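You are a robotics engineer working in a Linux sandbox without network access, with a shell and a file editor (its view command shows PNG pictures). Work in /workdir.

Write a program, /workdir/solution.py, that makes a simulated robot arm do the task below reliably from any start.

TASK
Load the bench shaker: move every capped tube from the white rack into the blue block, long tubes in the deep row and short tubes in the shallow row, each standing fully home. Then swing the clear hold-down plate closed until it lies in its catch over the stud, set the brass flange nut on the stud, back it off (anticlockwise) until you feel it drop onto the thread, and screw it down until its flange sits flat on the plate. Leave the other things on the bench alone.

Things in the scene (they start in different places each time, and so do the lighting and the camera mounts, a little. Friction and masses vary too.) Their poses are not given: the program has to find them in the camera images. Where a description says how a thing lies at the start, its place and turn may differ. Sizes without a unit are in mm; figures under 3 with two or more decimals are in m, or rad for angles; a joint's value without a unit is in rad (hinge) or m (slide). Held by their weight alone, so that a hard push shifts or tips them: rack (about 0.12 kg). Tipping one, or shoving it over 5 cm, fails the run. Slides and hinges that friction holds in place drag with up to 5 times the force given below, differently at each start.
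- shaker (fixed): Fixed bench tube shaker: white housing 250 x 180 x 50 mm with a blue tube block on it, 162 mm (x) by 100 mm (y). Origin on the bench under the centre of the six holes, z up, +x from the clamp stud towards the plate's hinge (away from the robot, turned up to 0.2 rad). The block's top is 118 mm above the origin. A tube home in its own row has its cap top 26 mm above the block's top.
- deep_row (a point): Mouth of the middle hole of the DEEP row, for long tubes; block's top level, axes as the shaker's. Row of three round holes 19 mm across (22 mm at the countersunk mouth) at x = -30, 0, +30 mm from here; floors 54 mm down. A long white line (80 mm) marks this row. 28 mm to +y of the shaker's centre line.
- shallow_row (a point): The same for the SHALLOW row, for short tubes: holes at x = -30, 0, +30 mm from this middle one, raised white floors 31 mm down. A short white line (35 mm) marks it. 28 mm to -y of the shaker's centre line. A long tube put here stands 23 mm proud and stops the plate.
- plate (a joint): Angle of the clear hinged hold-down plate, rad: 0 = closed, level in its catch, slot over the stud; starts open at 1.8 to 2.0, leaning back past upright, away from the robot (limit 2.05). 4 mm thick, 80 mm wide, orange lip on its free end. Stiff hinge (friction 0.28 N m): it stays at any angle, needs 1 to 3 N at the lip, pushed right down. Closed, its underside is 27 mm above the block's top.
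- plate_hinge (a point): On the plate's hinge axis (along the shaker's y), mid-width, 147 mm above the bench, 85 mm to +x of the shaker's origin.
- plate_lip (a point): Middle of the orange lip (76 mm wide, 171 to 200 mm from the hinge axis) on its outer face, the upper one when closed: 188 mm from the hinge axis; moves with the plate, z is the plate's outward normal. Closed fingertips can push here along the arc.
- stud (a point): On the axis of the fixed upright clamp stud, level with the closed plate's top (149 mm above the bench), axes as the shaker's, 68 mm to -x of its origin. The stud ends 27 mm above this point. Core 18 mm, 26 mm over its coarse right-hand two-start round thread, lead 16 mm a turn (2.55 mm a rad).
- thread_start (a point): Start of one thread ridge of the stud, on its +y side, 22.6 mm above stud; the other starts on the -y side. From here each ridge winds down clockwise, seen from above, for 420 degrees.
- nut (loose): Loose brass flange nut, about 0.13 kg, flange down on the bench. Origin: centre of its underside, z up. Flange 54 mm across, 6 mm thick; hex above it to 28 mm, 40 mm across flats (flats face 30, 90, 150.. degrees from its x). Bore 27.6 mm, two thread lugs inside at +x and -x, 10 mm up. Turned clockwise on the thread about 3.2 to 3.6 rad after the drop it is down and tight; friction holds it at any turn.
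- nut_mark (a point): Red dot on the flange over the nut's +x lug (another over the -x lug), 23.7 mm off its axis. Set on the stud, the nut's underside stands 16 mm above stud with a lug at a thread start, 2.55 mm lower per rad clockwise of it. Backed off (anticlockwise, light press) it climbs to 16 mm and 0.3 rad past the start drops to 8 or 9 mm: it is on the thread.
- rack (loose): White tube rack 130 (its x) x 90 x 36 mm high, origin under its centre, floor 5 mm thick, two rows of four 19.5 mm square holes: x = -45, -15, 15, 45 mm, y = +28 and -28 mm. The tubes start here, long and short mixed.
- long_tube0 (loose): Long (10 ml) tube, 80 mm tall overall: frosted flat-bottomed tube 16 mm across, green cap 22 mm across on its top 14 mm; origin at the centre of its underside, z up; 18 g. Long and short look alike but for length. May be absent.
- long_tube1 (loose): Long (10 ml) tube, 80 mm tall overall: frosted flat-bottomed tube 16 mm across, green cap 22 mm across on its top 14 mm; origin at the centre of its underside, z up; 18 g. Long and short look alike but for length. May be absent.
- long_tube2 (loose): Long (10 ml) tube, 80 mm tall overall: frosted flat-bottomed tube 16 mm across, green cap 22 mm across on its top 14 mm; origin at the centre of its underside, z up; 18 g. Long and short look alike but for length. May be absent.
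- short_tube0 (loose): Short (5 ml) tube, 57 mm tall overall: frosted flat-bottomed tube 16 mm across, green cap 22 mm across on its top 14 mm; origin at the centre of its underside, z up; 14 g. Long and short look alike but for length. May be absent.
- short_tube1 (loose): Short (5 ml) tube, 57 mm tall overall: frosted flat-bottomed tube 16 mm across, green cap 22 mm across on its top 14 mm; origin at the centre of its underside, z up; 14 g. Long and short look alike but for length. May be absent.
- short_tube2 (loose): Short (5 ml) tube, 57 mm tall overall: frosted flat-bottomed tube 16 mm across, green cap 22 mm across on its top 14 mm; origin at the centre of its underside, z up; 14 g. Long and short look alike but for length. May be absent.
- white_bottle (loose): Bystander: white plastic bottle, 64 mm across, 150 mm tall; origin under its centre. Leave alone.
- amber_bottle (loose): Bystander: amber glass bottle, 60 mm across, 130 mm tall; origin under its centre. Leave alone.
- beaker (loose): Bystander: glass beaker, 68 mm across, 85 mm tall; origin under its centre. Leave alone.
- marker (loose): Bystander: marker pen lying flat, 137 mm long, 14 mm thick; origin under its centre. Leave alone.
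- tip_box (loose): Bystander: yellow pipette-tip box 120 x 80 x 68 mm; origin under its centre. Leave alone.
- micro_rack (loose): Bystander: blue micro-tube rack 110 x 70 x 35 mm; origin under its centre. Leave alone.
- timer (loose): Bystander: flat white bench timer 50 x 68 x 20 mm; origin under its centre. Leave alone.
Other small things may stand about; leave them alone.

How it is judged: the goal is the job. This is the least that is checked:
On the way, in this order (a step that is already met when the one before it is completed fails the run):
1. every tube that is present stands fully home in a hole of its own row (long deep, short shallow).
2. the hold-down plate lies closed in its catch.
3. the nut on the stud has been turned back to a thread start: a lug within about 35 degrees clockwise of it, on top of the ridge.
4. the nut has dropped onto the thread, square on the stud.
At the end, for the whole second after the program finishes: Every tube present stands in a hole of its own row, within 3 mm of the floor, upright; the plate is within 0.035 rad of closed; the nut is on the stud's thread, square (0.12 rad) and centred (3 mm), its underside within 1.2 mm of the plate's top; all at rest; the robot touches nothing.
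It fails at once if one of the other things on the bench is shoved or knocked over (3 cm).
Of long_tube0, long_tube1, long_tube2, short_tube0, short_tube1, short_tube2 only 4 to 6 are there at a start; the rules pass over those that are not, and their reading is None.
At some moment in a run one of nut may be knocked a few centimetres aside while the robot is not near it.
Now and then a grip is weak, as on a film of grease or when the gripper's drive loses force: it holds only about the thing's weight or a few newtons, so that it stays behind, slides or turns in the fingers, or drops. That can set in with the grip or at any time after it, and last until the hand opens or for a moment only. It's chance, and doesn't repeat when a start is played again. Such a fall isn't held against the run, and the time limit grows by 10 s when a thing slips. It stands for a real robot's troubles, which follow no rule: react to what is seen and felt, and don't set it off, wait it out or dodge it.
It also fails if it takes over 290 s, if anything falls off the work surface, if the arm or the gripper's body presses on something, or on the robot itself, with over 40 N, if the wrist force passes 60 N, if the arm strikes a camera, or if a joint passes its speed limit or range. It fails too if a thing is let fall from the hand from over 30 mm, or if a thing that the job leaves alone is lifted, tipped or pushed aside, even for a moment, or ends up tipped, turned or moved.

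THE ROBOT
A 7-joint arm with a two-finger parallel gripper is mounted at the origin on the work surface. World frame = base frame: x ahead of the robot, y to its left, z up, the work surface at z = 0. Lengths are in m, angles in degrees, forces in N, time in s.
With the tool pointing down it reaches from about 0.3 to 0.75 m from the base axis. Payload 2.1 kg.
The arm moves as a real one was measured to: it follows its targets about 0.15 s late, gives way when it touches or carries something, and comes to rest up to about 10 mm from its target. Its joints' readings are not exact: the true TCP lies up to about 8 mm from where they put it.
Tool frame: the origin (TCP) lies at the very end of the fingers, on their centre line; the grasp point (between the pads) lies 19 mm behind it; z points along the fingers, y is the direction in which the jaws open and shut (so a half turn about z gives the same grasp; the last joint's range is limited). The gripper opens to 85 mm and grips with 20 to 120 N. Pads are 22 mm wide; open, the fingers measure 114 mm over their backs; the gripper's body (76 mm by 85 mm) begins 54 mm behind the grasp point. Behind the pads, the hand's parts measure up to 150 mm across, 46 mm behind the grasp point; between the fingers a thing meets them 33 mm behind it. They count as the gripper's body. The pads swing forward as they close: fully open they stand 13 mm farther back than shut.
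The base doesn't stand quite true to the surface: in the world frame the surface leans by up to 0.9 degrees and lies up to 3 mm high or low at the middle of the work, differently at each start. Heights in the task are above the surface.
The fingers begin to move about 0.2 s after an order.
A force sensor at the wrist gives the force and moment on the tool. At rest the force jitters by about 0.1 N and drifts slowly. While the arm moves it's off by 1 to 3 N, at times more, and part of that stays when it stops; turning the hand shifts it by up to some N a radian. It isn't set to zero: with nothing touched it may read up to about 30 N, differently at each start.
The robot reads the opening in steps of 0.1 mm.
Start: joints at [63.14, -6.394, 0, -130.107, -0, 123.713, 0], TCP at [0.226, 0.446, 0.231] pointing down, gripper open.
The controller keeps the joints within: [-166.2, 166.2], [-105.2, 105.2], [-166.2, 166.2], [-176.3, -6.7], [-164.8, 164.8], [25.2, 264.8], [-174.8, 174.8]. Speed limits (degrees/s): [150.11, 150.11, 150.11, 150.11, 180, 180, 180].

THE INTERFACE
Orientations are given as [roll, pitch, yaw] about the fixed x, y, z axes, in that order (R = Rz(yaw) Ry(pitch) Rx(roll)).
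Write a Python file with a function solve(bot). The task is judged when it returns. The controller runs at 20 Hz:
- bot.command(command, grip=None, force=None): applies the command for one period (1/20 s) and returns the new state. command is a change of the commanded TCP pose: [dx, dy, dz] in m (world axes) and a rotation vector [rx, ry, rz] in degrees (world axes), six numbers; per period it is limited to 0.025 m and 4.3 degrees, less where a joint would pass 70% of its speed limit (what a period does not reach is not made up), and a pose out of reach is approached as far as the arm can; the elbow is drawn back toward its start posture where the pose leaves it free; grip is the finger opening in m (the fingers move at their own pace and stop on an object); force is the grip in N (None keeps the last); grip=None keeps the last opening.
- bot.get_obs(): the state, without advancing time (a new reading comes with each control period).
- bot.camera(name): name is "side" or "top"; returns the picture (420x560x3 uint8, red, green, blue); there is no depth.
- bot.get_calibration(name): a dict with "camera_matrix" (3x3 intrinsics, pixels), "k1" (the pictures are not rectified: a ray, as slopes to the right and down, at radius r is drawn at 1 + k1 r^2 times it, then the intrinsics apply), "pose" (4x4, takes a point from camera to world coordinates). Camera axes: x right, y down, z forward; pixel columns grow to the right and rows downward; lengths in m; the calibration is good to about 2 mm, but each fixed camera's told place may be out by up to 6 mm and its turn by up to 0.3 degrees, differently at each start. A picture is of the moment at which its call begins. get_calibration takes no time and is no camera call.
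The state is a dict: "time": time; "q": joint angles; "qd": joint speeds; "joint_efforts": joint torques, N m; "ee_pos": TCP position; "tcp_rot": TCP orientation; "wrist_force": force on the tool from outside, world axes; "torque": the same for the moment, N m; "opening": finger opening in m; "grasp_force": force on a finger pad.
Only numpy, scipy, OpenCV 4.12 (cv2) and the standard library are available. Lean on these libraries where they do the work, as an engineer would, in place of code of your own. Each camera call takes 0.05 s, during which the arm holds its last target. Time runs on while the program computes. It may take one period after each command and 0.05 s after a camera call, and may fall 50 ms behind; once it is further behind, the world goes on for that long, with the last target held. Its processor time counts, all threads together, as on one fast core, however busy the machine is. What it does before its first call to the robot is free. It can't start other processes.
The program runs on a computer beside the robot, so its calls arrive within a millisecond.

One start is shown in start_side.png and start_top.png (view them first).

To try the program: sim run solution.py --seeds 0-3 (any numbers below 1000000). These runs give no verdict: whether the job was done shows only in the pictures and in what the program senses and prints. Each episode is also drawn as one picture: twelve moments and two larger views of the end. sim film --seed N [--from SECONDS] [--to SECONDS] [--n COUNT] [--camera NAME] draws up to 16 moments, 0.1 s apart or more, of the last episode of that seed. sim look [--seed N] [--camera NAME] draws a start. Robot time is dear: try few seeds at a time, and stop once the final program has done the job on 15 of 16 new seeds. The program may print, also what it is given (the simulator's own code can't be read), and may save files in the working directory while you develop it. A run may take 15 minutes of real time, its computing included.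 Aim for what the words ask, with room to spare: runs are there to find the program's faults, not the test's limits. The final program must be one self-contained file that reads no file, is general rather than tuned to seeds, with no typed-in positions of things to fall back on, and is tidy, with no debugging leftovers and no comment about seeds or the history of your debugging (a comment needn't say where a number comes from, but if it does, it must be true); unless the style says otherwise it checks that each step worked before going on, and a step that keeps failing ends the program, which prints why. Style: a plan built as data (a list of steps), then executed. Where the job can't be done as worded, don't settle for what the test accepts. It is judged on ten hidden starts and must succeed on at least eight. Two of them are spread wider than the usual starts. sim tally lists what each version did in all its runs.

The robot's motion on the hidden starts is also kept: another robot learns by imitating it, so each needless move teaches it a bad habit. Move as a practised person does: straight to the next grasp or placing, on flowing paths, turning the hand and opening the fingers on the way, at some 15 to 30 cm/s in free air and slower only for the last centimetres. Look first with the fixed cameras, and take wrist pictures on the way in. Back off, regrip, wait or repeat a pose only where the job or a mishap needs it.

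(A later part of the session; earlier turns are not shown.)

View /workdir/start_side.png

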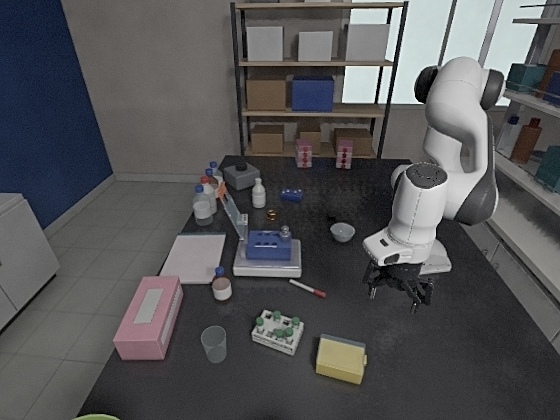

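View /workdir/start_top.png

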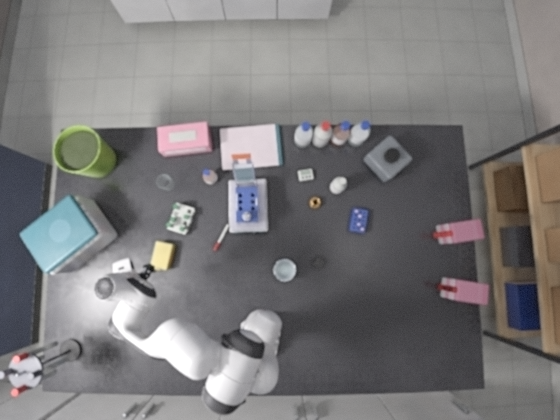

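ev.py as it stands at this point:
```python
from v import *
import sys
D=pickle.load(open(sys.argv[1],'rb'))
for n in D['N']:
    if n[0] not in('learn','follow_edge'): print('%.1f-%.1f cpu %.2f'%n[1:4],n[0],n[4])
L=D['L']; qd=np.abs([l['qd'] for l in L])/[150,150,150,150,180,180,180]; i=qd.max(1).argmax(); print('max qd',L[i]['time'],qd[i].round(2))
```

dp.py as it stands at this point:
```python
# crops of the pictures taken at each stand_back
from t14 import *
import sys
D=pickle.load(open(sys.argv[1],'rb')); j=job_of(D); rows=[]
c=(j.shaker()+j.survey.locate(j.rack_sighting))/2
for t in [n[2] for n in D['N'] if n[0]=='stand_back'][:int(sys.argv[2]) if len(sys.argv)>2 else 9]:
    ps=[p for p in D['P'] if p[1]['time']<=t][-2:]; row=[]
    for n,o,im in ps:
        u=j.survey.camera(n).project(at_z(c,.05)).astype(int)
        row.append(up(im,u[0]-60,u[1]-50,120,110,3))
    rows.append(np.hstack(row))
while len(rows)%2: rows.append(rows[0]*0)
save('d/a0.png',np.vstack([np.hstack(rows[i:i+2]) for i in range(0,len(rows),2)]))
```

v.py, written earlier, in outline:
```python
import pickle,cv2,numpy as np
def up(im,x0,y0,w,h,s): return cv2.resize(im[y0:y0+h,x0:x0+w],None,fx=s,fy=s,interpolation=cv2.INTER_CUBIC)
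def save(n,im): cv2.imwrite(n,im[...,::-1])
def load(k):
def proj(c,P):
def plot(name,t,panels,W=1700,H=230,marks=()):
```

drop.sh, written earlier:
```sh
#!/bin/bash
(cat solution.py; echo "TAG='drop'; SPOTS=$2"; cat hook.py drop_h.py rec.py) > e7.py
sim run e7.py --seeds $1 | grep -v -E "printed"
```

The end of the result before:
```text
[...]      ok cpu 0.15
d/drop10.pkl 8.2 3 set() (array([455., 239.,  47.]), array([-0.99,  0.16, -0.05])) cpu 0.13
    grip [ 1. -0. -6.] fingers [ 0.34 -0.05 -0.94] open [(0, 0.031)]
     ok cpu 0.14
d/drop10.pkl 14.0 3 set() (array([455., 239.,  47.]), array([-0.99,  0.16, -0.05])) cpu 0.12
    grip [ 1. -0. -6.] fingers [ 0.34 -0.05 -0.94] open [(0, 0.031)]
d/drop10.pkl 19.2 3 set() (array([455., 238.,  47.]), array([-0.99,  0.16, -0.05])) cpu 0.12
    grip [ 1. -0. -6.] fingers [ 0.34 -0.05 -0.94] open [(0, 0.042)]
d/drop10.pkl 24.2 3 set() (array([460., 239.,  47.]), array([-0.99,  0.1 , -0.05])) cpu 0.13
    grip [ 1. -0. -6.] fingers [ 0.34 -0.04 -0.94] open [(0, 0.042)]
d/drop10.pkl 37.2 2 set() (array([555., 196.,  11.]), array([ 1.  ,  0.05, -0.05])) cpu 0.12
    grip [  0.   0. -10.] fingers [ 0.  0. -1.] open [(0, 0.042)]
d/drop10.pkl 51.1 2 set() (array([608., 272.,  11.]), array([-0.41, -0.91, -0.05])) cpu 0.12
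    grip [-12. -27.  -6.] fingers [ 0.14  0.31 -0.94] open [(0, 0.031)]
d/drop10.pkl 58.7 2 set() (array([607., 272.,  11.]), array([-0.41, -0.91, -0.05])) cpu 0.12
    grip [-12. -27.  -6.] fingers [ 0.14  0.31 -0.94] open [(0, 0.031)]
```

```bash
cd /workdir && ./drop.sh 9 "[('s',-0.03,0.074,0)]"; ./drop.sh 10 "[('r',-0.05,0.0,-15)]"; python3 ev.py d/drop9.pkl; python3 ev.py d/drop10.pkl; python3 dp.py d/drop9.pkl; cp d/a0.png d/a1.png; python3 dp.py d/drop10.pkl
```

```text
seed 9: ran (69.33 s, 0.83 s of it while the program computed)
  peaks (forces smoothed over 0.04 s; joint_speed as a share of its limit): {'wrist_N': 17.42, 'joint_speed': 0.53}
    laid at [543.1, 59.2, 74.0]
      t=7.17 move long tube 1: test
      stray ([623.8, 66.3, 60.7], [-1.0, 0.05, 0.05])
      t=13.09 move long tube 1: the fingers closed to 13 mm
      stray ([308.8, -375.6, 11.0], [-0.84, -0.54, -0.05])
      t=20.55 move long tube 1: the fingers closed to 6 mm
      stray ([346.8, 33.6, 11.0], [-0.91, -0.41, -0.05])
      stray ([339.0, 37.9, 11.0], [-0.81, -0.59, -0.05])
      stray ([335.6, -38.7, 11.0], [0.1, 0.99, -0.05])
      t=53.90 move long tube 1: the fingers closed to 10 mm
      stray ([333.9, -40.8, 11.0], [0.16, 0.99, -0.05])
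      t=60.82 move long tube 1: the hand brushed something
      stray ([335.8, -43.4, 11.0], [0.1, 0.99, -0.05])
      t=67.97 move long tube 1: the hand brushed something
    Giving up: could not move long tube 1 in 6 tries.
    saved d/drop9.pkl
seed 9 drawn, picture: /workdir/pics/film_57_9.png
1 run
seed 10: ran (61.45 s, 0.85 s of it while the program computed)
  peaks (forces smoothed over 0.04 s; joint_speed as a share of its limit): {'wrist_N': 4.2, 'joint_speed': 0.68}
    laid at [378.1, 256.8, 54.0]
      t=5.85 move long tube 1: test
      stray ([456.8, 239.3, 47.0], [-0.99, 0.16, -0.05])
      stray ([579.9, 321.2, 11.0], [-0.31, 0.95, -0.05])
      stray ([557.8, 207.1, 11.0], [0.16, 0.99, -0.05])
      stray ([580.9, 205.2, 73.0], [-0.0, -0.0, -1.0])
    The shaker is loaded and clamped.
    saved d/drop10.pkl
seed 10 drawn, picture: /workdir/pics/film_58_10.png
1 run
0.2-0.2 cpu 0.01 see_nut None
0.2-0.2 cpu 0.02 see_nut_turn None
0.0-0.2 cpu 0.24 look_around ({(-45, -28): 0.08, (15, -28): 0.057, (45, 28): 0.08, (-45, 28): 0.08, (-15, 28): 0.057, (45, -28): 0.057}, np.float64(1.9487234663133584), [581.4, -8.5, 116.0], [444.1, -261.2, -58.7])
2.5-2.8 cpu 0.01 take_hold (19.8, [0.1, 0.0, 59.4], 0.2)
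0.2-2.8 cpu 0.19 fetch_tube None
0.0-7.2 cpu 0.00 MISHAP ('test',)
7.2-9.3 cpu 0.13 stand_back None
9.3-9.3 cpu 0.03 see_rack (5, [531.7, 293.8, -203.5])
0.0-13.1 cpu 0.00 MISHAP ('the fingers closed to 13 mm',)
13.1-15.9 cpu 0.16 stand_back None
15.9-15.9 cpu 0.03 see_rack (5, [531.7, 293.8, -205.0])
0.0-20.6 cpu 0.00 MISHAP ('the fingers closed to 6 mm',)
20.6-24.1 cpu 0.22 stand_back None
24.1-24.1 cpu 0.03 see_rack (5, [531.7, 293.8, -204.1])
27.0-27.5 cpu 0.02 take_hold (20.0, [-61.8, -0.0, 23.2], -0.3)
24.2-27.5 cpu 0.22 grip_stray None
30.1-31.3 cpu 0.06 sink (True, [-1.2, 0.9, 6.0])
27.5-32.6 cpu 0.43 set_aside None
32.6-34.7 cpu 0.13 stand_back None
34.7-34.7 cpu 0.03 see_rack (5, [531.7, 293.8, -204.5])
37.6-38.1 cpu 0.02 take_hold (19.7, [-41.9, 0.0, 44.5], 2.1)
34.7-38.1 cpu 0.24 grip_stray None
43.2-44.3 cpu 0.05 sink (True, [-1.2, -0.3, 5.0])
38.1-45.6 cpu 0.49 set_aside None
45.6-48.2 cpu 0.16 stand_back None
48.2-48.2 cpu 0.02 see_rack (5, [531.8, 293.8, -204.1])
0.0-53.9 cpu 0.00 MISHAP ('the fingers closed to 10 mm',)
53.9-56.3 cpu 0.14 stand_back None
56.3-56.3 cpu 0.03 see_rack (5, [531.7, 293.8, -203.8])
0.0-60.8 cpu 0.00 MISHAP ('the hand brushed something',)
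60.8-63.1 cpu 0.13 stand_back None
63.1-63.1 cpu 0.02 see_rack (5, [531.8, 293.8, -204.9])
0.0-68.0 cpu 0.00 MISHAP ('the hand brushed something',)
max qd 8.175 [0.   0.45 0.01 0.53 0.02 0.2  0.02]
0.1-0.1 cpu 0.02 see_nut None
0.1-0.1 cpu 0.03 see_nut_turn None
0.0-0.2 cpu 0.22 look_around ({(-45, -28): 0.057, (-15, 28): 0.057, (45, -28): 0.08, (45, 28): 0.08}, np.float64(1.913986557719563), [581.7, -17.4, -137.7], [539.7, -376.4, 271.6])
2.6-2.9 cpu 0.02 take_hold (19.8, [0.0, 0.0, 59.5], 0.1)
0.2-2.9 cpu 0.22 fetch_tube None
0.0-5.8 cpu 0.00 MISHAP ('test',)
6.3-8.2 cpu 0.13 stand_back None
8.2-8.2 cpu 0.04 see_rack (4, [427.0, 242.4, -284.6])
11.5-11.9 cpu 0.02 take_hold (19.6, [-67.9, -0.0, -27.2], -1.5)
8.3-11.9 cpu 0.37 grip_stray None
14.8-15.9 cpu 0.07 sink (True, [-1.0, -0.4, 3.7])
11.9-17.2 cpu 0.49 set_aside None
17.2-20.4 cpu 0.21 stand_back None
20.4-20.4 cpu 0.04 see_rack (3, [426.1, 242.8, -287.8])
26.5-27.0 cpu 0.03 take_hold (19.3, [43.2, 0.0, 45.2], 0.7)
20.5-27.0 cpu 0.49 grip_stray None
31.6-32.9 cpu 0.09 sink (True, [-1.4, -0.1, 4.2])
27.0-34.2 cpu 0.52 set_aside None
34.2-37.2 cpu 0.17 stand_back None
37.2-37.2 cpu 0.04 see_rack (3, [426.1, 242.8, -289.0])
41.0-41.4 cpu 0.02 take_hold (19.6, [49.8, 0.0, 39.3], 0.2)
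37.3-41.4 cpu 0.32 grip_stray None
46.2-47.6 cpu 0.09 sink (True, [-0.2, 0.5, 2.7])
41.4-48.9 cpu 0.58 set_aside None
48.9-52.0 cpu 0.21 stand_back None
52.0-52.0 cpu 0.05 see_rack (3, [426.1, 242.8, -289.1])
55.6-56.0 cpu 0.02 take_hold (19.8, [1.5, -0.0, 59.8], -0.5)
52.1-56.0 cpu 0.25 grip_stray None
6.3-56.0 cpu 4.50 fetch_tube None
58.2-59.8 cpu 0.08 sink (True, [-0.9, 0.2, 8.1])
58.2-59.8 cpu 0.08 feel_for_seat (True, [0.6, 27.2, 64.1])
59.9-59.9 cpu 0.03 see_rack (3, [426.2, 242.5, -287.4])
56.0-60.1 cpu 0.32 seat_tube None
max qd 22.575 [0.55 0.14 0.57 0.2  0.33 0.   0.68]
```

View /workdir/d/a1.png

View /workdir/pics/film_57_9.png

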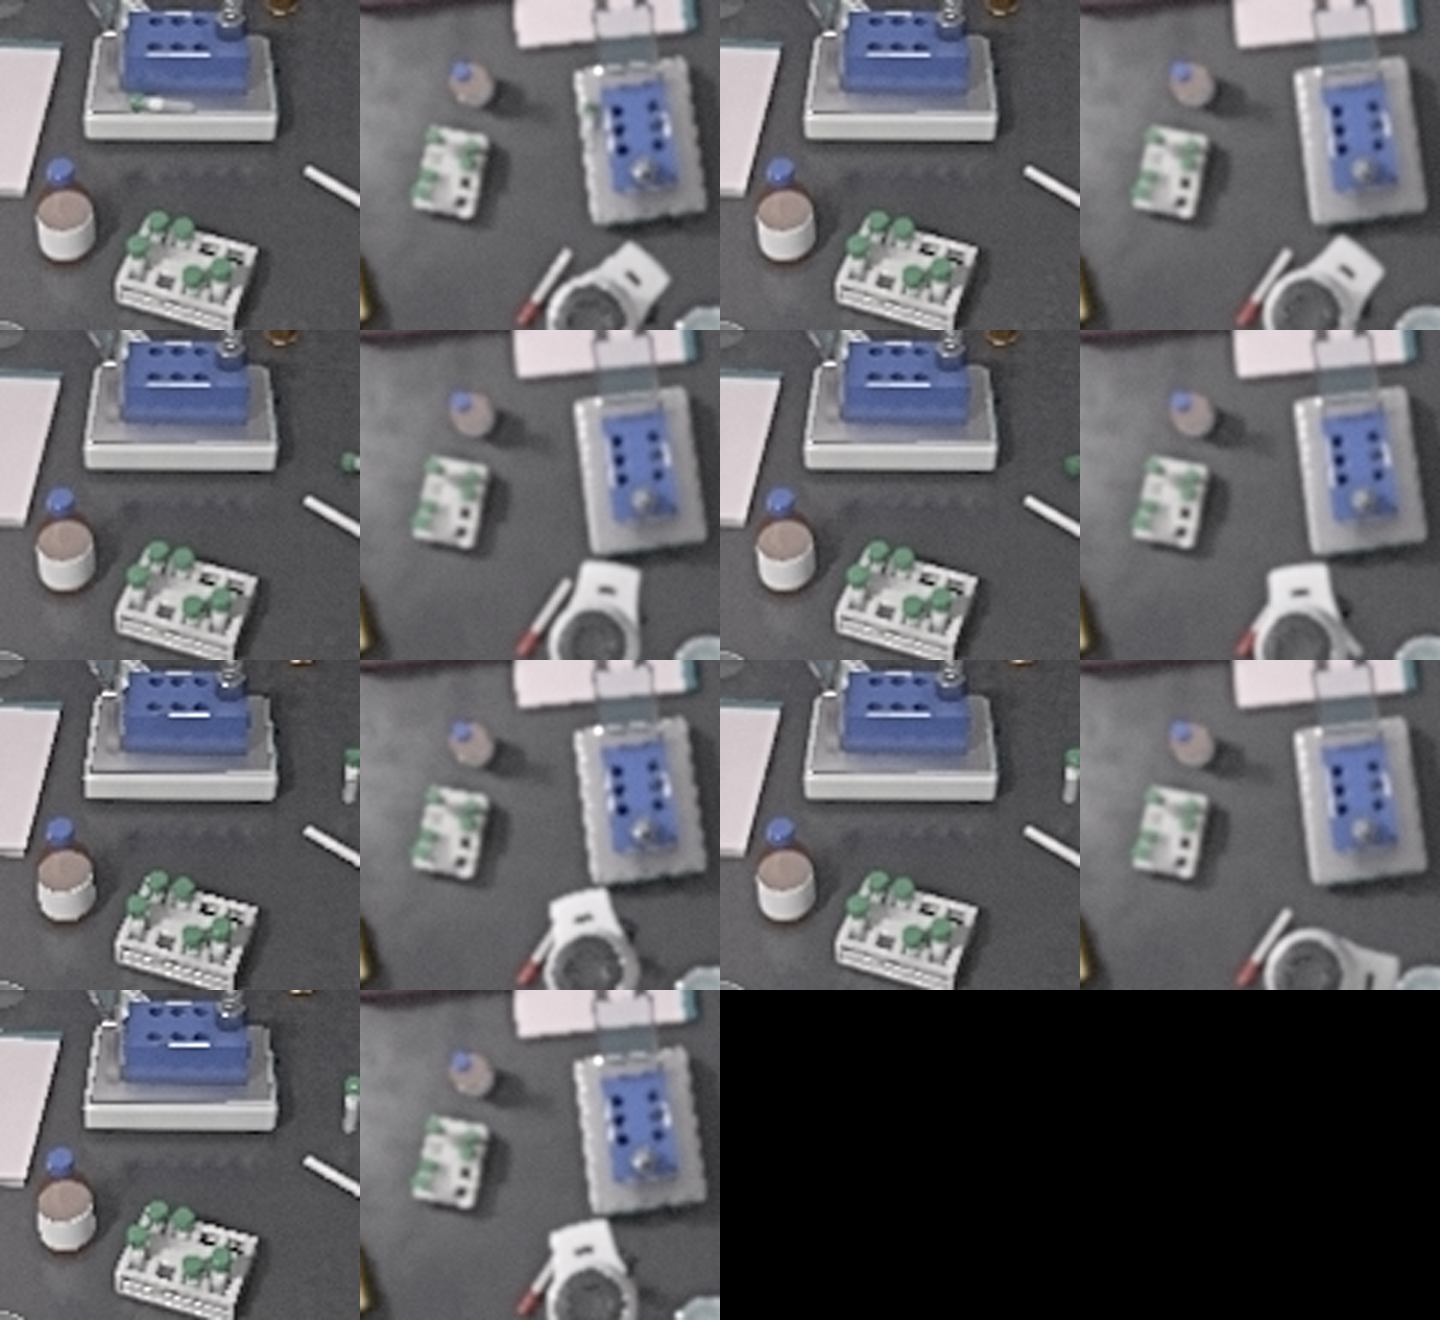

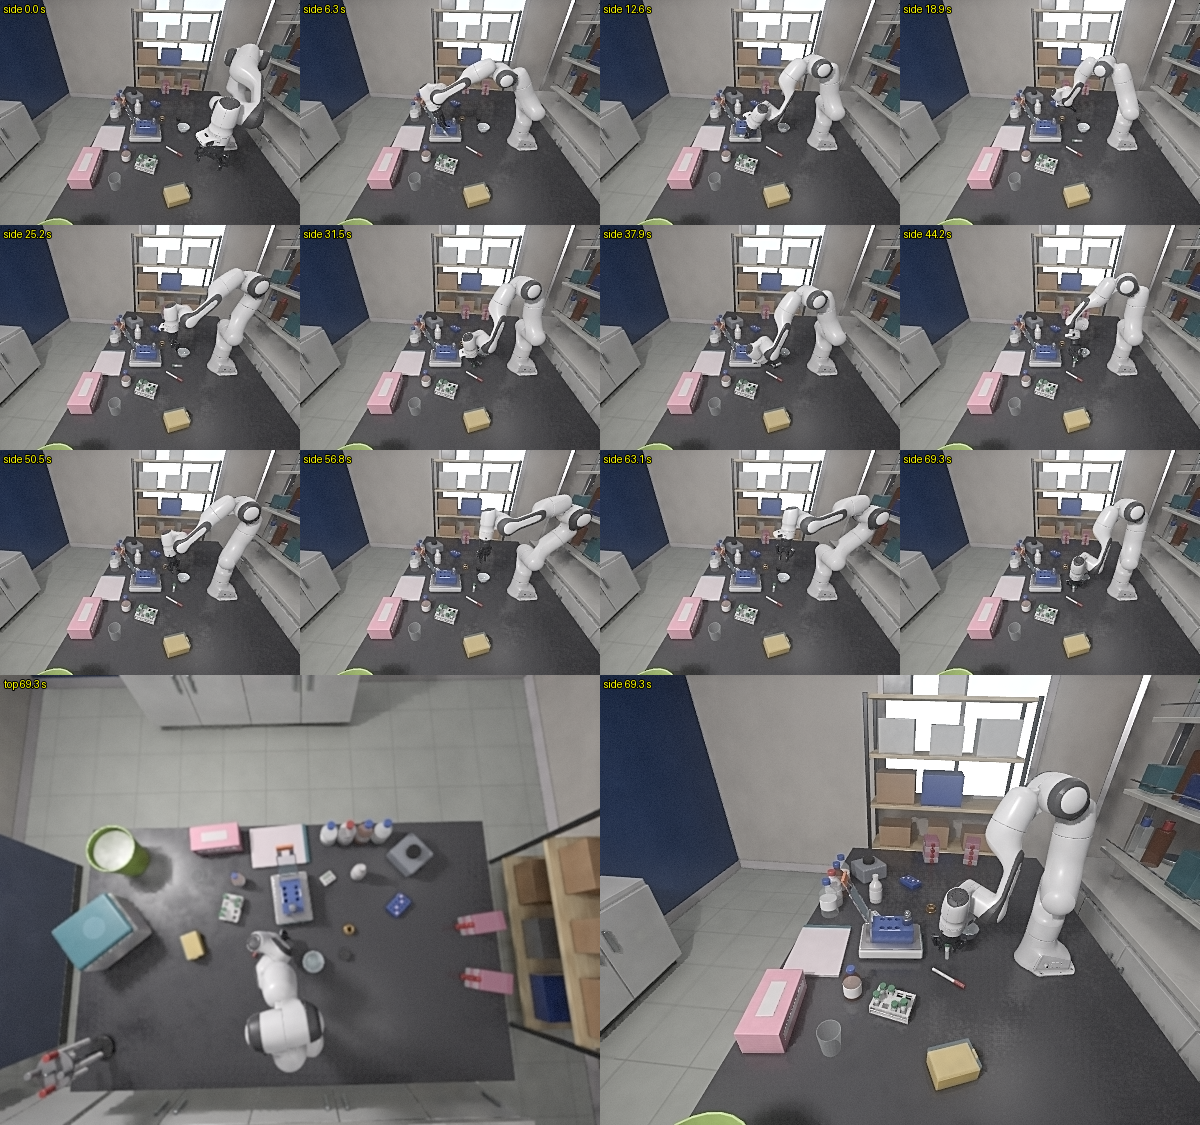

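```bash
cd /workdir && sim film --seed 10 --from 31.6 --to 34.2 --n 9 --camera side | tail -1; python3 - <<'E'
from v import *
D=pickle.load(open('d/drop10.pkl','rb'))
for a,b in ((31.6,34.2),(46.6,48.9)):
  for l in [l for l in D['L'] if a<l['time']<b][::2]:
    print('%.2f'%l['time'],np.round(l['pos']*1e3,1),np.round((l['aim']-l['pos'])*1e3,1),np.round(l['err'][3:]*57.3,1),round(l['opening']*1e3,1),round(l['grasp_force']),np.round(l['wrist_force']-l['zero'],1),np.round(l['tcp_rot']))
E
```

```text
picture: /workdir/pics/part_3_10.png
31.62 [573.4 291.3  80.5] [ 7.2 27.7 -4.6] [ 0.1  0.9 -2.1] 19.3 39 [-0.5 -1.3  0.4] [178.  42. 121.]
31.73 [573.1 290.5  77.3] [ 7.5 28.4 -2.9] [-0.   0.5 -1.8] 19.3 39 [ 0.4  0.7 -0. ] [178.  42. 120.]
31.82 [572.9 290.3  75.2] [ 7.7 28.6 -2.4] [-0.2  0.4 -1.4] 19.3 39 [0.2 0.2 0.1] [178.  42. 120.]
31.93 [572.4 290.6  73.8] [ 8.2 28.4 -2.4] [-0.5  0.3 -1.1] 19.3 39 [0.2 0.2 0.3] [178.  42. 120.]
32.02 [571.9 290.9  72.5] [ 8.7 28.1 -2.6] [-0.7  0.2 -0.9] 19.3 39 [ 0.5  0.3 -0.2] [178.  41. 120.]
32.12 [571.8 291.3  71. ] [ 8.8 27.6 -2.6] [-0.9  0.2 -0.8] 19.3 39 [-0.   0.3  0.1] [178.  41. 119.]
32.23 [571.8 291.5  69.3] [ 8.8 27.4 -2.4] [-0.9  0.2 -0.8] 19.3 39 [-0.   0.2  0. ] [178.  41. 119.]
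32.33 [571.9 291.7  67.7] [ 8.7 27.2 -2.3] [-1.   0.2 -0.8] 19.3 39 [0.2 0.1 0.1] [178.  41. 119.]
32.42 [572.  291.9  66.2] [ 8.6 27.1 -2.3] [-1.   0.2 -0.8] 19.3 39 [-0.1  0.2  0.2] [178.  41. 119.]
32.52 [572.2 292.   64.8] [ 8.4 26.9 -2.4] [-1.   0.3 -0.8] 19.3 39 [0.  0.4 0.3] [178.  41. 119.]
32.62 [572.4 292.1  63.3] [ 8.2 26.8 -2.4] [-1.1  0.4 -0.8] 19.3 39 [-0.2  0.2  0.1] [178.  41. 119.]
32.73 [572.5 292.3  61.8] [ 8.1 26.6 -2.4] [-1.1  0.4 -0.8] 19.3 39 [-0.   0.4  0.2] [178.  41. 119.]
32.83 [572.6 292.5  60.2] [ 8.  26.5 -2.3] [-1.1  0.4 -0.8] 19.3 39 [ 0.2  0.4 -0. ] [178.  41. 119.]
32.92 [572.9 292.7  59. ] [0. 0. 0.] [0. 0. 0.] 19.3 39 [-0.2  0.2  2. ] [177.  41. 119.]
33.02 [573.5 292.9  59. ] [-0.6 -0.2 -0.1] [-0.   0.1 -0. ] 19.3 39 [0.1 2.6 0.8] [177.  41. 119.]
33.12 [572.9 286.3  59.1] [-0.   6.4 -0.2] [-0.1  0.1 -0.1] 25.1 0 [-1.2  0.4  0.4] [177.  41. 119.]
33.23 [573.  274.5  58.9] [-0.1 18.1  0.1] [-0.2  0.   0.1] 40.0 0 [-0.1 -0.4 -0.2] [177.  41. 119.]
33.33 [572.5 267.9  59.1] [ 0.4 24.8 -0. ] [-0.3  0.   0.1] 49.9 0 [0.2 0.1 0.4] [177.  41. 119.]
33.42 [570.7 268.3  59.2] [ 1.7 25.2  0.9] [-0.3  0.  -0.3] 50.0 0 [ 0.5 -0.5 -0.1] [177.  41. 119.]
33.52 [569.  272.4  59.4] [ 1.9 23.8  4.1] [-0.4  0.  -0.7] 50.0 0 [-0.2 -0.2 -0.2] [177.  41. 120.]
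33.62 [567.7 280.6  61.3] [ 0.4 20.5  8.3] [-0.7  0.1 -1. ] 50.0 0 [-0.   0.2  0.8] [177.  41. 120.]
33.73 [564.2 287.6  64.4] [ 0.1 20.  13.4] [-0.7 -0.2 -0.8] 50.0 0 [0.3 1.1 0. ] [178.  41. 120.]
33.83 [558.2 290.4  67.5] [ 2.4 23.5 18.3] [-0.8 -0.9 -0.3] 50.0 0 [ 0.2  0.  -0.5] [179.  40. 120.]
33.92 [553.1 290.   72.5] [ 4.9 28.7 19.2] [-1.  -1.3  0.2] 50.0 0 [ 0.4  0.4 -0.6] [180.  40. 119.]
34.02 [551.2 289.2  80.3] [ 5.3 31.9 14.6] [-1.2 -1.4  0.5] 50.0 0 [ 0.5 -0.   0.3] [179.  40. 119.]
34.12 [551.4 290.4  89.5] [ 4.7 31.4  6.3] [-1.2 -0.9  0.3] 50.0 0 [ 0.3 -0.3  1.3] [179.  41. 119.]
46.62 [581.5 197.5  75.1] [-0.7  0.4 -4.4] [ 0.6  0.2 -0.7] 19.6 39 [0.2 0.2 0.3] [179.  50. 111.]
46.72 [581.3 197.9  73.8] [-0.5  0.  -4.6] [ 0.5  0.2 -0.6] 19.6 39 [ 0.3 -0.1  0.1] [179.  49. 111.]
46.82 [581.2 197.8  72.2] [-0.4  0.1 -4.5] [ 0.5  0.1 -0.5] 19.6 39 [ 0.3 -0.2  0.2] [179.  50. 111.]
46.92 [581.6 197.9  71.4] [-0.8  0.  -5.1] [ 0.6  0.3 -0.5] 19.6 39 [0.1 0.1 0.5] [179.  50. 111.]
47.02 [581.2 198.6  69.5] [-0.4 -0.7 -4.7] [ 0.5  0.2 -0.4] 19.6 39 [0.2 0.2 0.1] [179.  49. 111.]
47.12 [580.9 198.6  67.6] [-0.1 -0.7 -4.4] [ 0.4  0.1 -0.3] 19.6 39 [ 0.1  0.  -0. ] [179.  49. 111.]
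47.22 [581.4 198.6  66.8] [-0.6 -0.6 -5.1] [ 0.5  0.2 -0.2] 19.6 39 [0.  0.3 0.3] [179.  49. 111.]
47.32 [581.2 199.   65.4] [-0.4 -1.1 -5.1] [ 0.4  0.2 -0.2] 19.6 39 [-0.3  0.3  0.3] [179.  49. 111.]
47.42 [580.8 198.9  63.5] [ 0.  -1.  -4.8] [ 0.4  0.1 -0.1] 19.6 39 [-0.1 -0.   0.3] [179.  49. 111.]
47.52 [581.2 198.7  62.7] [-0.4 -0.7 -5.5] [ 0.5  0.2 -0.1] 19.6 39 [-0.4  0.2  2. ] [179.  50. 111.]
47.62 [581.3 198.5  62.7] [-0.5 -0.6 -7. ] [ 0.6  0.2 -0. ] 19.6 39 [-0.2  0.5  2.7] [179.  50. 111.]
47.72 [581.4 198.4  62.8] [-0.1  0.2 -0. ] [0. 0. 0.] 19.6 39 [-0.2  0.1  0.6] [179.  50. 111.]
47.82 [581.5 198.2  63.3] [-0.2  0.4 -0.5] [0.1 0.1 0. ] 19.6 39 [-0.2  0.2  0.1] [179.  50. 111.]
47.92 [581.5 199.2  65.3] [-0.2 -0.6 -2.6] [ 0.2  0.2 -0. ] 32.9 0 [-0.2  0.3  0.6] [179.  50. 110.]
48.02 [581.4 199.7  66.2] [-0.1 -1.1 -3.5] [ 0.1  0.3 -0. ] 47.7 0 [-0.4  0.   0.3] [179.  50. 110.]
48.12 [581.6 199.2  66.4] [-0.4 -0.3 -3.3] [0.2 0.3 0. ] 50.0 0 [ 0.1 -0.1  0.2] [179.  50. 110.]
48.22 [581.4 199.   66.9] [-1.1  1.9 -2. ] [0.3 0.3 0. ] 50.0 0 [ 0.4 -0.  -0.1] [179.  50. 110.]
48.32 [579.4 199.1  68.8] [-0.8  6.4  0.3] [0.6 0.2 0.2] 50.0 0 [ 0.2 -0.7 -0.3] [179.  50. 110.]
48.42 [576.3 202.2  72.2] [-0.4 10.3  3.4] [ 0.7 -0.1  0.6] 50.0 0 [-0.4  0.  -0.3] [179.  50. 110.]
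48.52 [575.4 208.6  75.2] [-2.7 12.1  7.8] [0.4 0.  0.5] 50.0 0 [ 0.2 -0.2  0.4] [179.  49. 110.]
48.62 [574.4 216.1  79.1] [-4.3 11.4 10.3] [ 0.1 -0.   0.4] 50.0 0 [ 0.2 -0.1  0.4] [179.  49. 110.]
48.72 [572.5 224.6  83.9] [-4.1  7.2  9.4] [-0.1 -0.1  0.3] 50.0 0 [-0.2  0.2  0.3] [179.  48. 110.]
48.82 [568.7 232.6  84.5] [-1.   1.  10.4] [-1.  -0.6  0.4] 50.0 0 [0.  0.5 0.5] [179.  47. 110.]
```

```bash
cd /workdir && python3 - <<'E'
from v import *
for f,a,b in (('d/drop10.pkl',20,35),('d/drop9.pkl',36,54)):
  D=pickle.load(open(f,'rb'))
  for l in [l for l in D['L'] if a<l['time']<b][::10]:
    print('%.1f'%l['time'],np.round(l['q']),'err',np.round(l['err'][:3]*1e3),np.round(l['err'][3:]*57.3),'trim',np.round(l['trim'][:3]*1e3),np.round(l['trim'][3:]*57.3),np.round(l['tcp_rot']),np.round(l['pos']*1e3))
E
```

```text
20.1 [  39.  -46.   -8. -153.   -6.  108.   93.] err [ 0. -1.  3.] [-0. -0.  0.] trim [-1.  0.  0.] [ 0. -1.  0.] [-180.   -0.  -58.] [270. 159. 287.]
20.8 [  38.  -47.   -7. -154.   -5.  108.   91.] err [ 1. -0.  0.] [-0.  0. -0.] trim [ 0. -0.  1.] [-0. -1.  0.] [-179.    0.  -56.] [266. 157. 290.]
21.3 [  37.  -42.   -7. -153.   -6.  116.   78.] err [ 2. -1.  4.] [ 1. -1. -1.] trim [ 2. -2.  2.] [-0. -1. -0.] [-176.   -1.  -44.] [292. 170. 281.]
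21.8 [  41.  -35.  -14. -153.   -6.  134.   52.] err [-2.  2. -1.] [ 0.  0. -0.] trim [1. 0. 3.] [ 1. -2. -0.] [-167.   -7.  -21.] [365. 197. 270.]
22.3 [  56.  -25.  -34. -149.    6.  150.    7.] err [ 2. -3. -1.] [-1. -0. -0.] trim [ 3. -1.  3.] [ 0. -2. -1.] [-159.  -17.    7.] [433. 233. 255.]
22.8 [  93.  -14.  -73. -136.   33.  148.  -51.] err [1. 2. 5.] [-0. -0.  1.] trim [ 3. -2.  4.] [-0. -2. -1.] [-159.  -30.   38.] [505. 261. 232.]
23.3 [ 129.  -26. -108. -119.   22.  141.  -72.] err [  4.  -4. -36.] [1. 1. 6.] trim [ 10.  -2. -10.] [ 1. -2.  3.] [-168.  -40.   68.] [566. 295. 250.]
23.8 [ 140.  -54. -116. -105.    2.  133.  -89.] err [ 4. -9. 16.] [-3. -2.  1.] trim [ 16.   2. -10.] [ 0. -3.  5.] [-175.  -47.   97.] [583. 308. 143.]
24.3 [ 141.  -58. -119. -102.   -7.  131.  -94.] err [1. 7. 0.] [ 1.  0. -0.] trim [15.  1. -6.] [-0. -4.  6.] [180. -44. 109.] [586. 292. 101.]
24.8 [ 144.  -64. -121. -100.  -10.  134.  -95.] err [0. 1. 1.] [ 1. -0.  0.] trim [17.  5. -5.] [ 1. -4.  5.] [180. -44. 108.] [586. 301.  48.]
25.3 [ 145.  -66. -121. -100.  -12.  136.  -95.] err [0. 0. 0.] [ 0.  0. -0.] trim [17.  6. -4.] [ 1. -4.  6.] [179. -45. 109.] [582. 313.  29.]
25.8 [ 146.  -68. -121. -100.  -13.  137.  -94.] err [ 0. -0. -1.] [-0. -0. -0.] trim [18.  6. -4.] [ 1. -4.  6.] [179. -45. 109.] [580. 322.  21.]
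26.3 [ 147.  -69. -122. -100.  -14.  138.  -93.] err [-0. -0. -0.] [-0. -0. -0.] trim [18.  5. -5.] [ 1. -4.  5.] [179. -45. 109.] [577. 330.  12.]
26.8 [ 147.  -69. -122. -100.  -14.  138.  -93.] err [ 0.  1. -0.] [ 0.  0. -0.] trim [18.  5. -5.] [ 1. -4.  5.] [179. -45. 109.] [576. 331.   9.]
27.3 [ 147.  -69. -122. -100.  -15.  138.  -93.] err [-0.  0.  0.] [ 0.  0. -0.] trim [18.  5. -5.] [ 1. -4.  5.] [179. -45. 109.] [576. 331.   9.]
27.8 [ 145.  -68. -120. -101.  -16.  137.  -91.] err [-0.  1.  1.] [ 0.  0. -0.] trim [17.  6. -2.] [ 1. -4.  5.] [179. -44. 109.] [576. 330.  24.]
28.3 [ 143.  -66. -117. -102.  -16.  135.  -89.] err [-0.  1.  1.] [0. 0. 0.] trim [17.  8. -2.] [ 2. -4.  5.] [179. -45. 109.] [576. 330.  56.]
28.8 [ 145.  -58. -116. -104.  -20.  135.  -82.] err [ 1. -1.  1.] [-0.  0.  0.] trim [17.  8.  1.] [ 2. -3.  6.] [178. -36. 111.] [575. 332.  87.]
29.3 [ 153.  -44. -119. -105.  -31.  131.  -68.] err [2. 0. 2.] [-1.  1.  1.] trim [20.  6.  1.] [ 1. -3.  6.] [176. -14. 113.] [574. 331. 118.]
29.8 [ 164.  -39. -120. -100.  -52.  115.  -52.] err [-1.  3. -6.] [-1.  3.  1.] trim [21.  8.  0.] [ 0. -1.  7.] [174.  12. 115.] [578. 326. 152.]
30.3 [166. -67. -97. -94. -91.  80. -44.] err [  5. -15.   1.] [-3.  1. -2.] trim [25. -1. -6.] [-1.  2.  6.] [175.  30. 119.] [576. 335. 144.]
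30.8 [ 166.  -83.  -90.  -98. -113.   61.  -45.] err [-1. 23.  5.] [-2.  1. -2.] trim [26.  5. 10.] [-5.  1.  5.] [176.  42. 120.] [582. 296. 116.]
31.3 [ 166.  -87.  -90.  -99. -118.   58.  -45.] err [ 2. 27. -9.] [ 1.  3. -3.] trim [27. 36. -1.] [-5.  4.  3.] [176.  44. 120.] [578. 292. 105.]
31.8 [ 166.  -90.  -90.  -99. -119.   58.  -45.] err [ 8. 29.  0.] [-0.  0. -2.] trim [34. 70. -4.] [-5.  5.  1.] [178.  42. 120.] [573. 290.  76.]
32.3 [ 166.  -91.  -90.  -98. -120.   58.  -44.] err [ 9. 27.  0.] [-1.  0. -1.] trim [ 45. 105.  -4.] [-6.  6.  1.] [178.  41. 119.] [572. 292.  69.]
32.8 [ 166.  -93.  -90.  -98. -121.   58.  -44.] err [ 8. 27.  0.] [-1.  0. -1.] trim [ 55. 139.  -4.] [-7.  6.  0.] [178.  41. 119.] [573. 292.  61.]
33.3 [ 162.  -93.  -90. -103. -122.   58.  -44.] err [-0. 22.  0.] [-0.  0.  0.] trim [ 57. 145.  -4.] [-7.  6. -0.] [177.  41. 119.] [573. 270.  59.]
33.8 [ 165.  -93.  -89. -101. -120.   57.  -43.] err [ 7. 10.  2.] [-1. -1. -1.] trim [ 62. 168.  -4.] [-7.  6. -0.] [179.  41. 120.] [561. 290.  66.]
34.3 [ 166.  -88.  -88. -101. -115.   56.  -42.] err [ 5. 26. -3.] [-1.  0. -0.] trim [ 72. 197.   1.] [-8.  5. -0.] [178.  41. 119.] [551. 296.  99.]
34.8 [ 166.  -84.  -88. -101. -111.   56.  -42.] err [ 8. 24.  4.] [-1. -0. -1.] trim [ 80. 224.  -1.] [-10.   5.  -1.] [179.  41. 120.] [548. 298. 117.]
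36.0 [  11.    8.    6. -132.  -13.  106.  -16.] err [-2. -0.  5.] [ 0.  0. -0.] trim [ 0. -0.  1.] [-1. -1.  1.] [-179.   34.   40.] [361.  52. 127.]
36.5 [  13.   24.    4. -124.  -16.  104.   -9.] err [-0. -0. -2.] [ 1.  0. -1.] trim [-1. -2.  4.] [-1. -0.  1.] [179.  45.  36.] [355.  50.  51.]
37.0 [  14.   25.    3. -126.  -16.  108.   -9.] err [-0.  2. -2.] [ 1.  0. -1.] trim [-2.  0.  1.] [ 0. -0.  0.] [179.  45.  36.] [342.  38.  26.]
37.5 [  15.   26.    1. -128.  -16.  110.   -9.] err [-1.  1. -0.] [ 0.  0. -0.] trim [-2.  2. -0.] [0. 0. 0.] [179.  45.  36.] [332.  31.  11.]
38.0 [  16.   26.    0. -129.  -15.  111.   -9.] err [ 1. -1. -0.] [-0. -0.  0.] trim [-3.  2. -0.] [ 0.  0. -0.] [-180.   45.   36.] [328.  32.  10.]
38.6 [  17.   26.   -1. -129.  -15.  111.  -10.] err [ 0. -1.  2.] [-0. -0.  0.] trim [-2.  1.  0.] [0. 0. 0.] [-180.   45.   36.] [328.  33.  10.]
39.1 [  17.   22.   -1. -129.  -14.  108.  -11.] err [-0. -0.  0.] [-0. -0. -0.] trim [-2.  1.  2.] [ 0. -0.  0.] [-180.   45.   37.] [329.  33.  31.]
39.6 [  18.   18.   -2. -130.  -14.  105.  -12.] err [-0.  0.  0.] [-0. -0. -0.] trim [-2.  1.  2.] [ 0. -0. -0.] [-180.   45.   37.] [329.  32.  61.]
40.1 [  17.    8.   -3. -136.  -12.  109.  -21.] err [ 1. -2. -1.] [-0. -0.  1.] trim [-2. -1.  2.] [-0. -0.  0.] [-174.   36.   45.] [328.  35.  91.]
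40.6 [  14.   -9.   -6. -149.   -6.  120.  -43.] err [ 1.  0. -1.] [-1. -0.  0.] trim [-1. -2.  1.] [-1. -1.  1.] [-168.   17.   58.] [327.  32. 120.]
41.1 [  14.  -21.  -15. -157.    6.  127.  -77.] err [ 1.  1. -0.] [-0.  0. -1.] trim [ 1. -1.  0.] [-1. -1.  1.] [-168.   -7.   72.] [329.  32. 145.]
41.6 [  17.  -21.  -29. -159.   23.  129. -112.] err [ 1. -2. -1.] [ 0.  1. -1.] trim [ 2. -1. -1.] [-1. -0. -0.] [-173.  -28.   85.] [337.  42. 149.]
42.1 [  18.  -10.  -36. -154.   37.  123. -138.] err [-2.  2.  3.] [ 1. -1.  0.] trim [ 2. -1.  3.] [-0. -0. -0.] [-178.  -40.   93.] [341.  39. 125.]
42.6 [  15.   -5.  -33. -154.   43.  122. -146.] err [-2.  0. -3.] [-0.  0.  1.] trim [-0.  2.  4.] [ 0. -1. -0.] [-180.  -42.   96.] [342.  41. 108.]
43.1 [  11.   -0.  -28. -154.   48.  123. -151.] err [ 1. -1. -0.] [-0.  0.  0.] trim [-0.  2.  2.] [-0. -1.  0.] [180. -42.  96.] [338.  42.  83.]
43.6 [   6.    2.  -23. -153.   49.  124. -153.] err [ 0. -0. -0.] [-0. -0.  0.] trim [1. 1. 2.] [-0. -1.  0.] [-180.  -42.   96.] [339.  41.  72.]
44.1 [   2.    4.  -19. -153.   50.  124. -154.] err [-0. -0. -0.] [-0.  0.  0.] trim [1. 1. 2.] [-0. -1.  0.] [-180.  -42.   96.] [340.  41.  64.]
44.6 [  -1.    4.  -15. -153.   50.  125. -154.] err [-0. -0. -0.] [-0.  0.  0.] trim [1. 1. 2.] [-0. -1.  0.] [-180.  -42.   96.] [340.  41.  61.]
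45.1 [  -5.    3.  -13. -153.   49.  124. -154.] err [-1. -0. -0.] [-0.  1.  0.] trim [ 0. -0.  1.] [-1. -0.  1.] [179. -42.  96.] [342.  38.  65.]
45.6 [  -9.   -0.  -13. -151.   42.  119. -150.] err [ 0. -0.  1.] [-0.  0. -0.] trim [-0. -1.  2.] [-1. -0.  0.] [-180.  -42.   96.] [343.   9.  95.]
46.1 [ -11.   -2.  -11. -151.   41.  118. -149.] err [-2. -0. -2.] [-0.  0.  0.] trim [-1. -0.  2.] [-1.  0.  0.] [180. -42.  96.] [346.   8. 106.]
46.6 [ -13.  -11.  -10. -151.   37.  113. -139.] err [0. 0. 1.] [-0. -0.  1.] trim [-2. -1.  0.] [-1.  0.  1.] [-179.  -41.   93.] [343.   7. 154.]
47.1 [ -15.  -31.   -0. -155.   28.  114. -110.] err [ 3. -4. -4.] [-0. -1.  0.] trim [-2. -3. -2.] [-1. -1.  1.] [-176.  -26.   79.] [338.  13. 221.]
47.6 [ -16.  -46.   13. -156.   17.  110.  -78.] err [2. 2. 6.] [ 0.  0. -0.] trim [ 2. -4. -0.] [-1. -0.  1.] [-178.   -6.   65.] [315.  23. 271.]
48.1 [ -15.  -47.   18. -153.   12.  107.  -65.] err [-1.  2. -0.] [ 1. -0. -1.] trim [ 1. -0.  2.] [-0. -0.  0.] [180.   1.  59.] [310.  29. 290.]
48.8 [ -13.  -45.   15. -153.   10.  107.  -57.] err [-0.  2.  0.] [ 0. -1.  1.] trim [1. 1. 3.] [-0. -1. -0.] [180.   1.  52.] [309.  27. 288.]
49.2 [ -15.  -39.   15. -153.    7.  112.  -36.] err [-0. -3. -1.] [-1.  0.  0.] trim [0. 0. 2.] [-0. -1.  0.] [178.   4.  31.] [324.   6. 263.]
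49.8 [ -22.  -29.   20. -152.    3.  119.   -4.] err [ 1.  1. -1.] [0. 0. 0.] trim [1. 0. 1.] [-1. -1.  0.] [173.   7.  -2.] [342. -32. 215.]
50.2 [ -26.  -17.   24. -150.    0.  122.   34.] err [-1.  0.  0.] [ 0. -0. -0.] trim [1. 1. 1.] [-0. -1.  0.] [167.   6. -39.] [348. -40. 164.]
50.8 [ -28.   -7.   24. -148.   -1.  125.   67.] err [-0. -2.  0.] [-0. -0. -0.] trim [0. 0. 1.] [-0. -1.  0.] [164.   3. -71.] [348. -38. 117.]
51.2 [ -27.    0.   21. -148.   -2.  131.   87.] err [-0.  1. -1.] [ 0.  0. -0.] trim [ 0. -0.  1.] [-0. -1. -0.] [162.   0. -92.] [347. -40.  71.]
51.8 [ -24.    4.   17. -149.   -2.  135.   92.] err [ 0. -1.  0.] [-0.  0.  0.] trim [ 0. -0.  1.] [-0. -1. -0.] [162.  -0. -97.] [343. -38.  42.]
52.2 [ -21.    6.   14. -150.   -2.  137.   92.] err [-0. -1.  0.] [-0. -0.  0.] trim [ 0. -2.  1.] [-1. -1. -0.] [162.  -0. -97.] [339. -38.  31.]
52.8 [ -19.    7.   12. -150.   -3.  139.   92.] err [-0. -0.  0.] [-0.  0.  0.] trim [ 0. -3.  1.] [-1. -1.  0.] [162.  -0. -96.] [336. -38.  21.]
53.2 [ -17.    8.   10. -151.   -3.  141.   92.] err [-0. -0. -0.] [-0.  0.  0.] trim [ 0. -3.  1.] [-1. -1.  0.] [162.  -0. -96.] [333. -38.  11.]
53.8 [ -15.    8.    8. -151.   -3.  141.   92.] err [-0.  0. -1.] [-0. -0. -0.] trim [-0. -3.  0.] [-1. -1.  0.] [162.  -0. -96.] [332. -38.   9.]
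```

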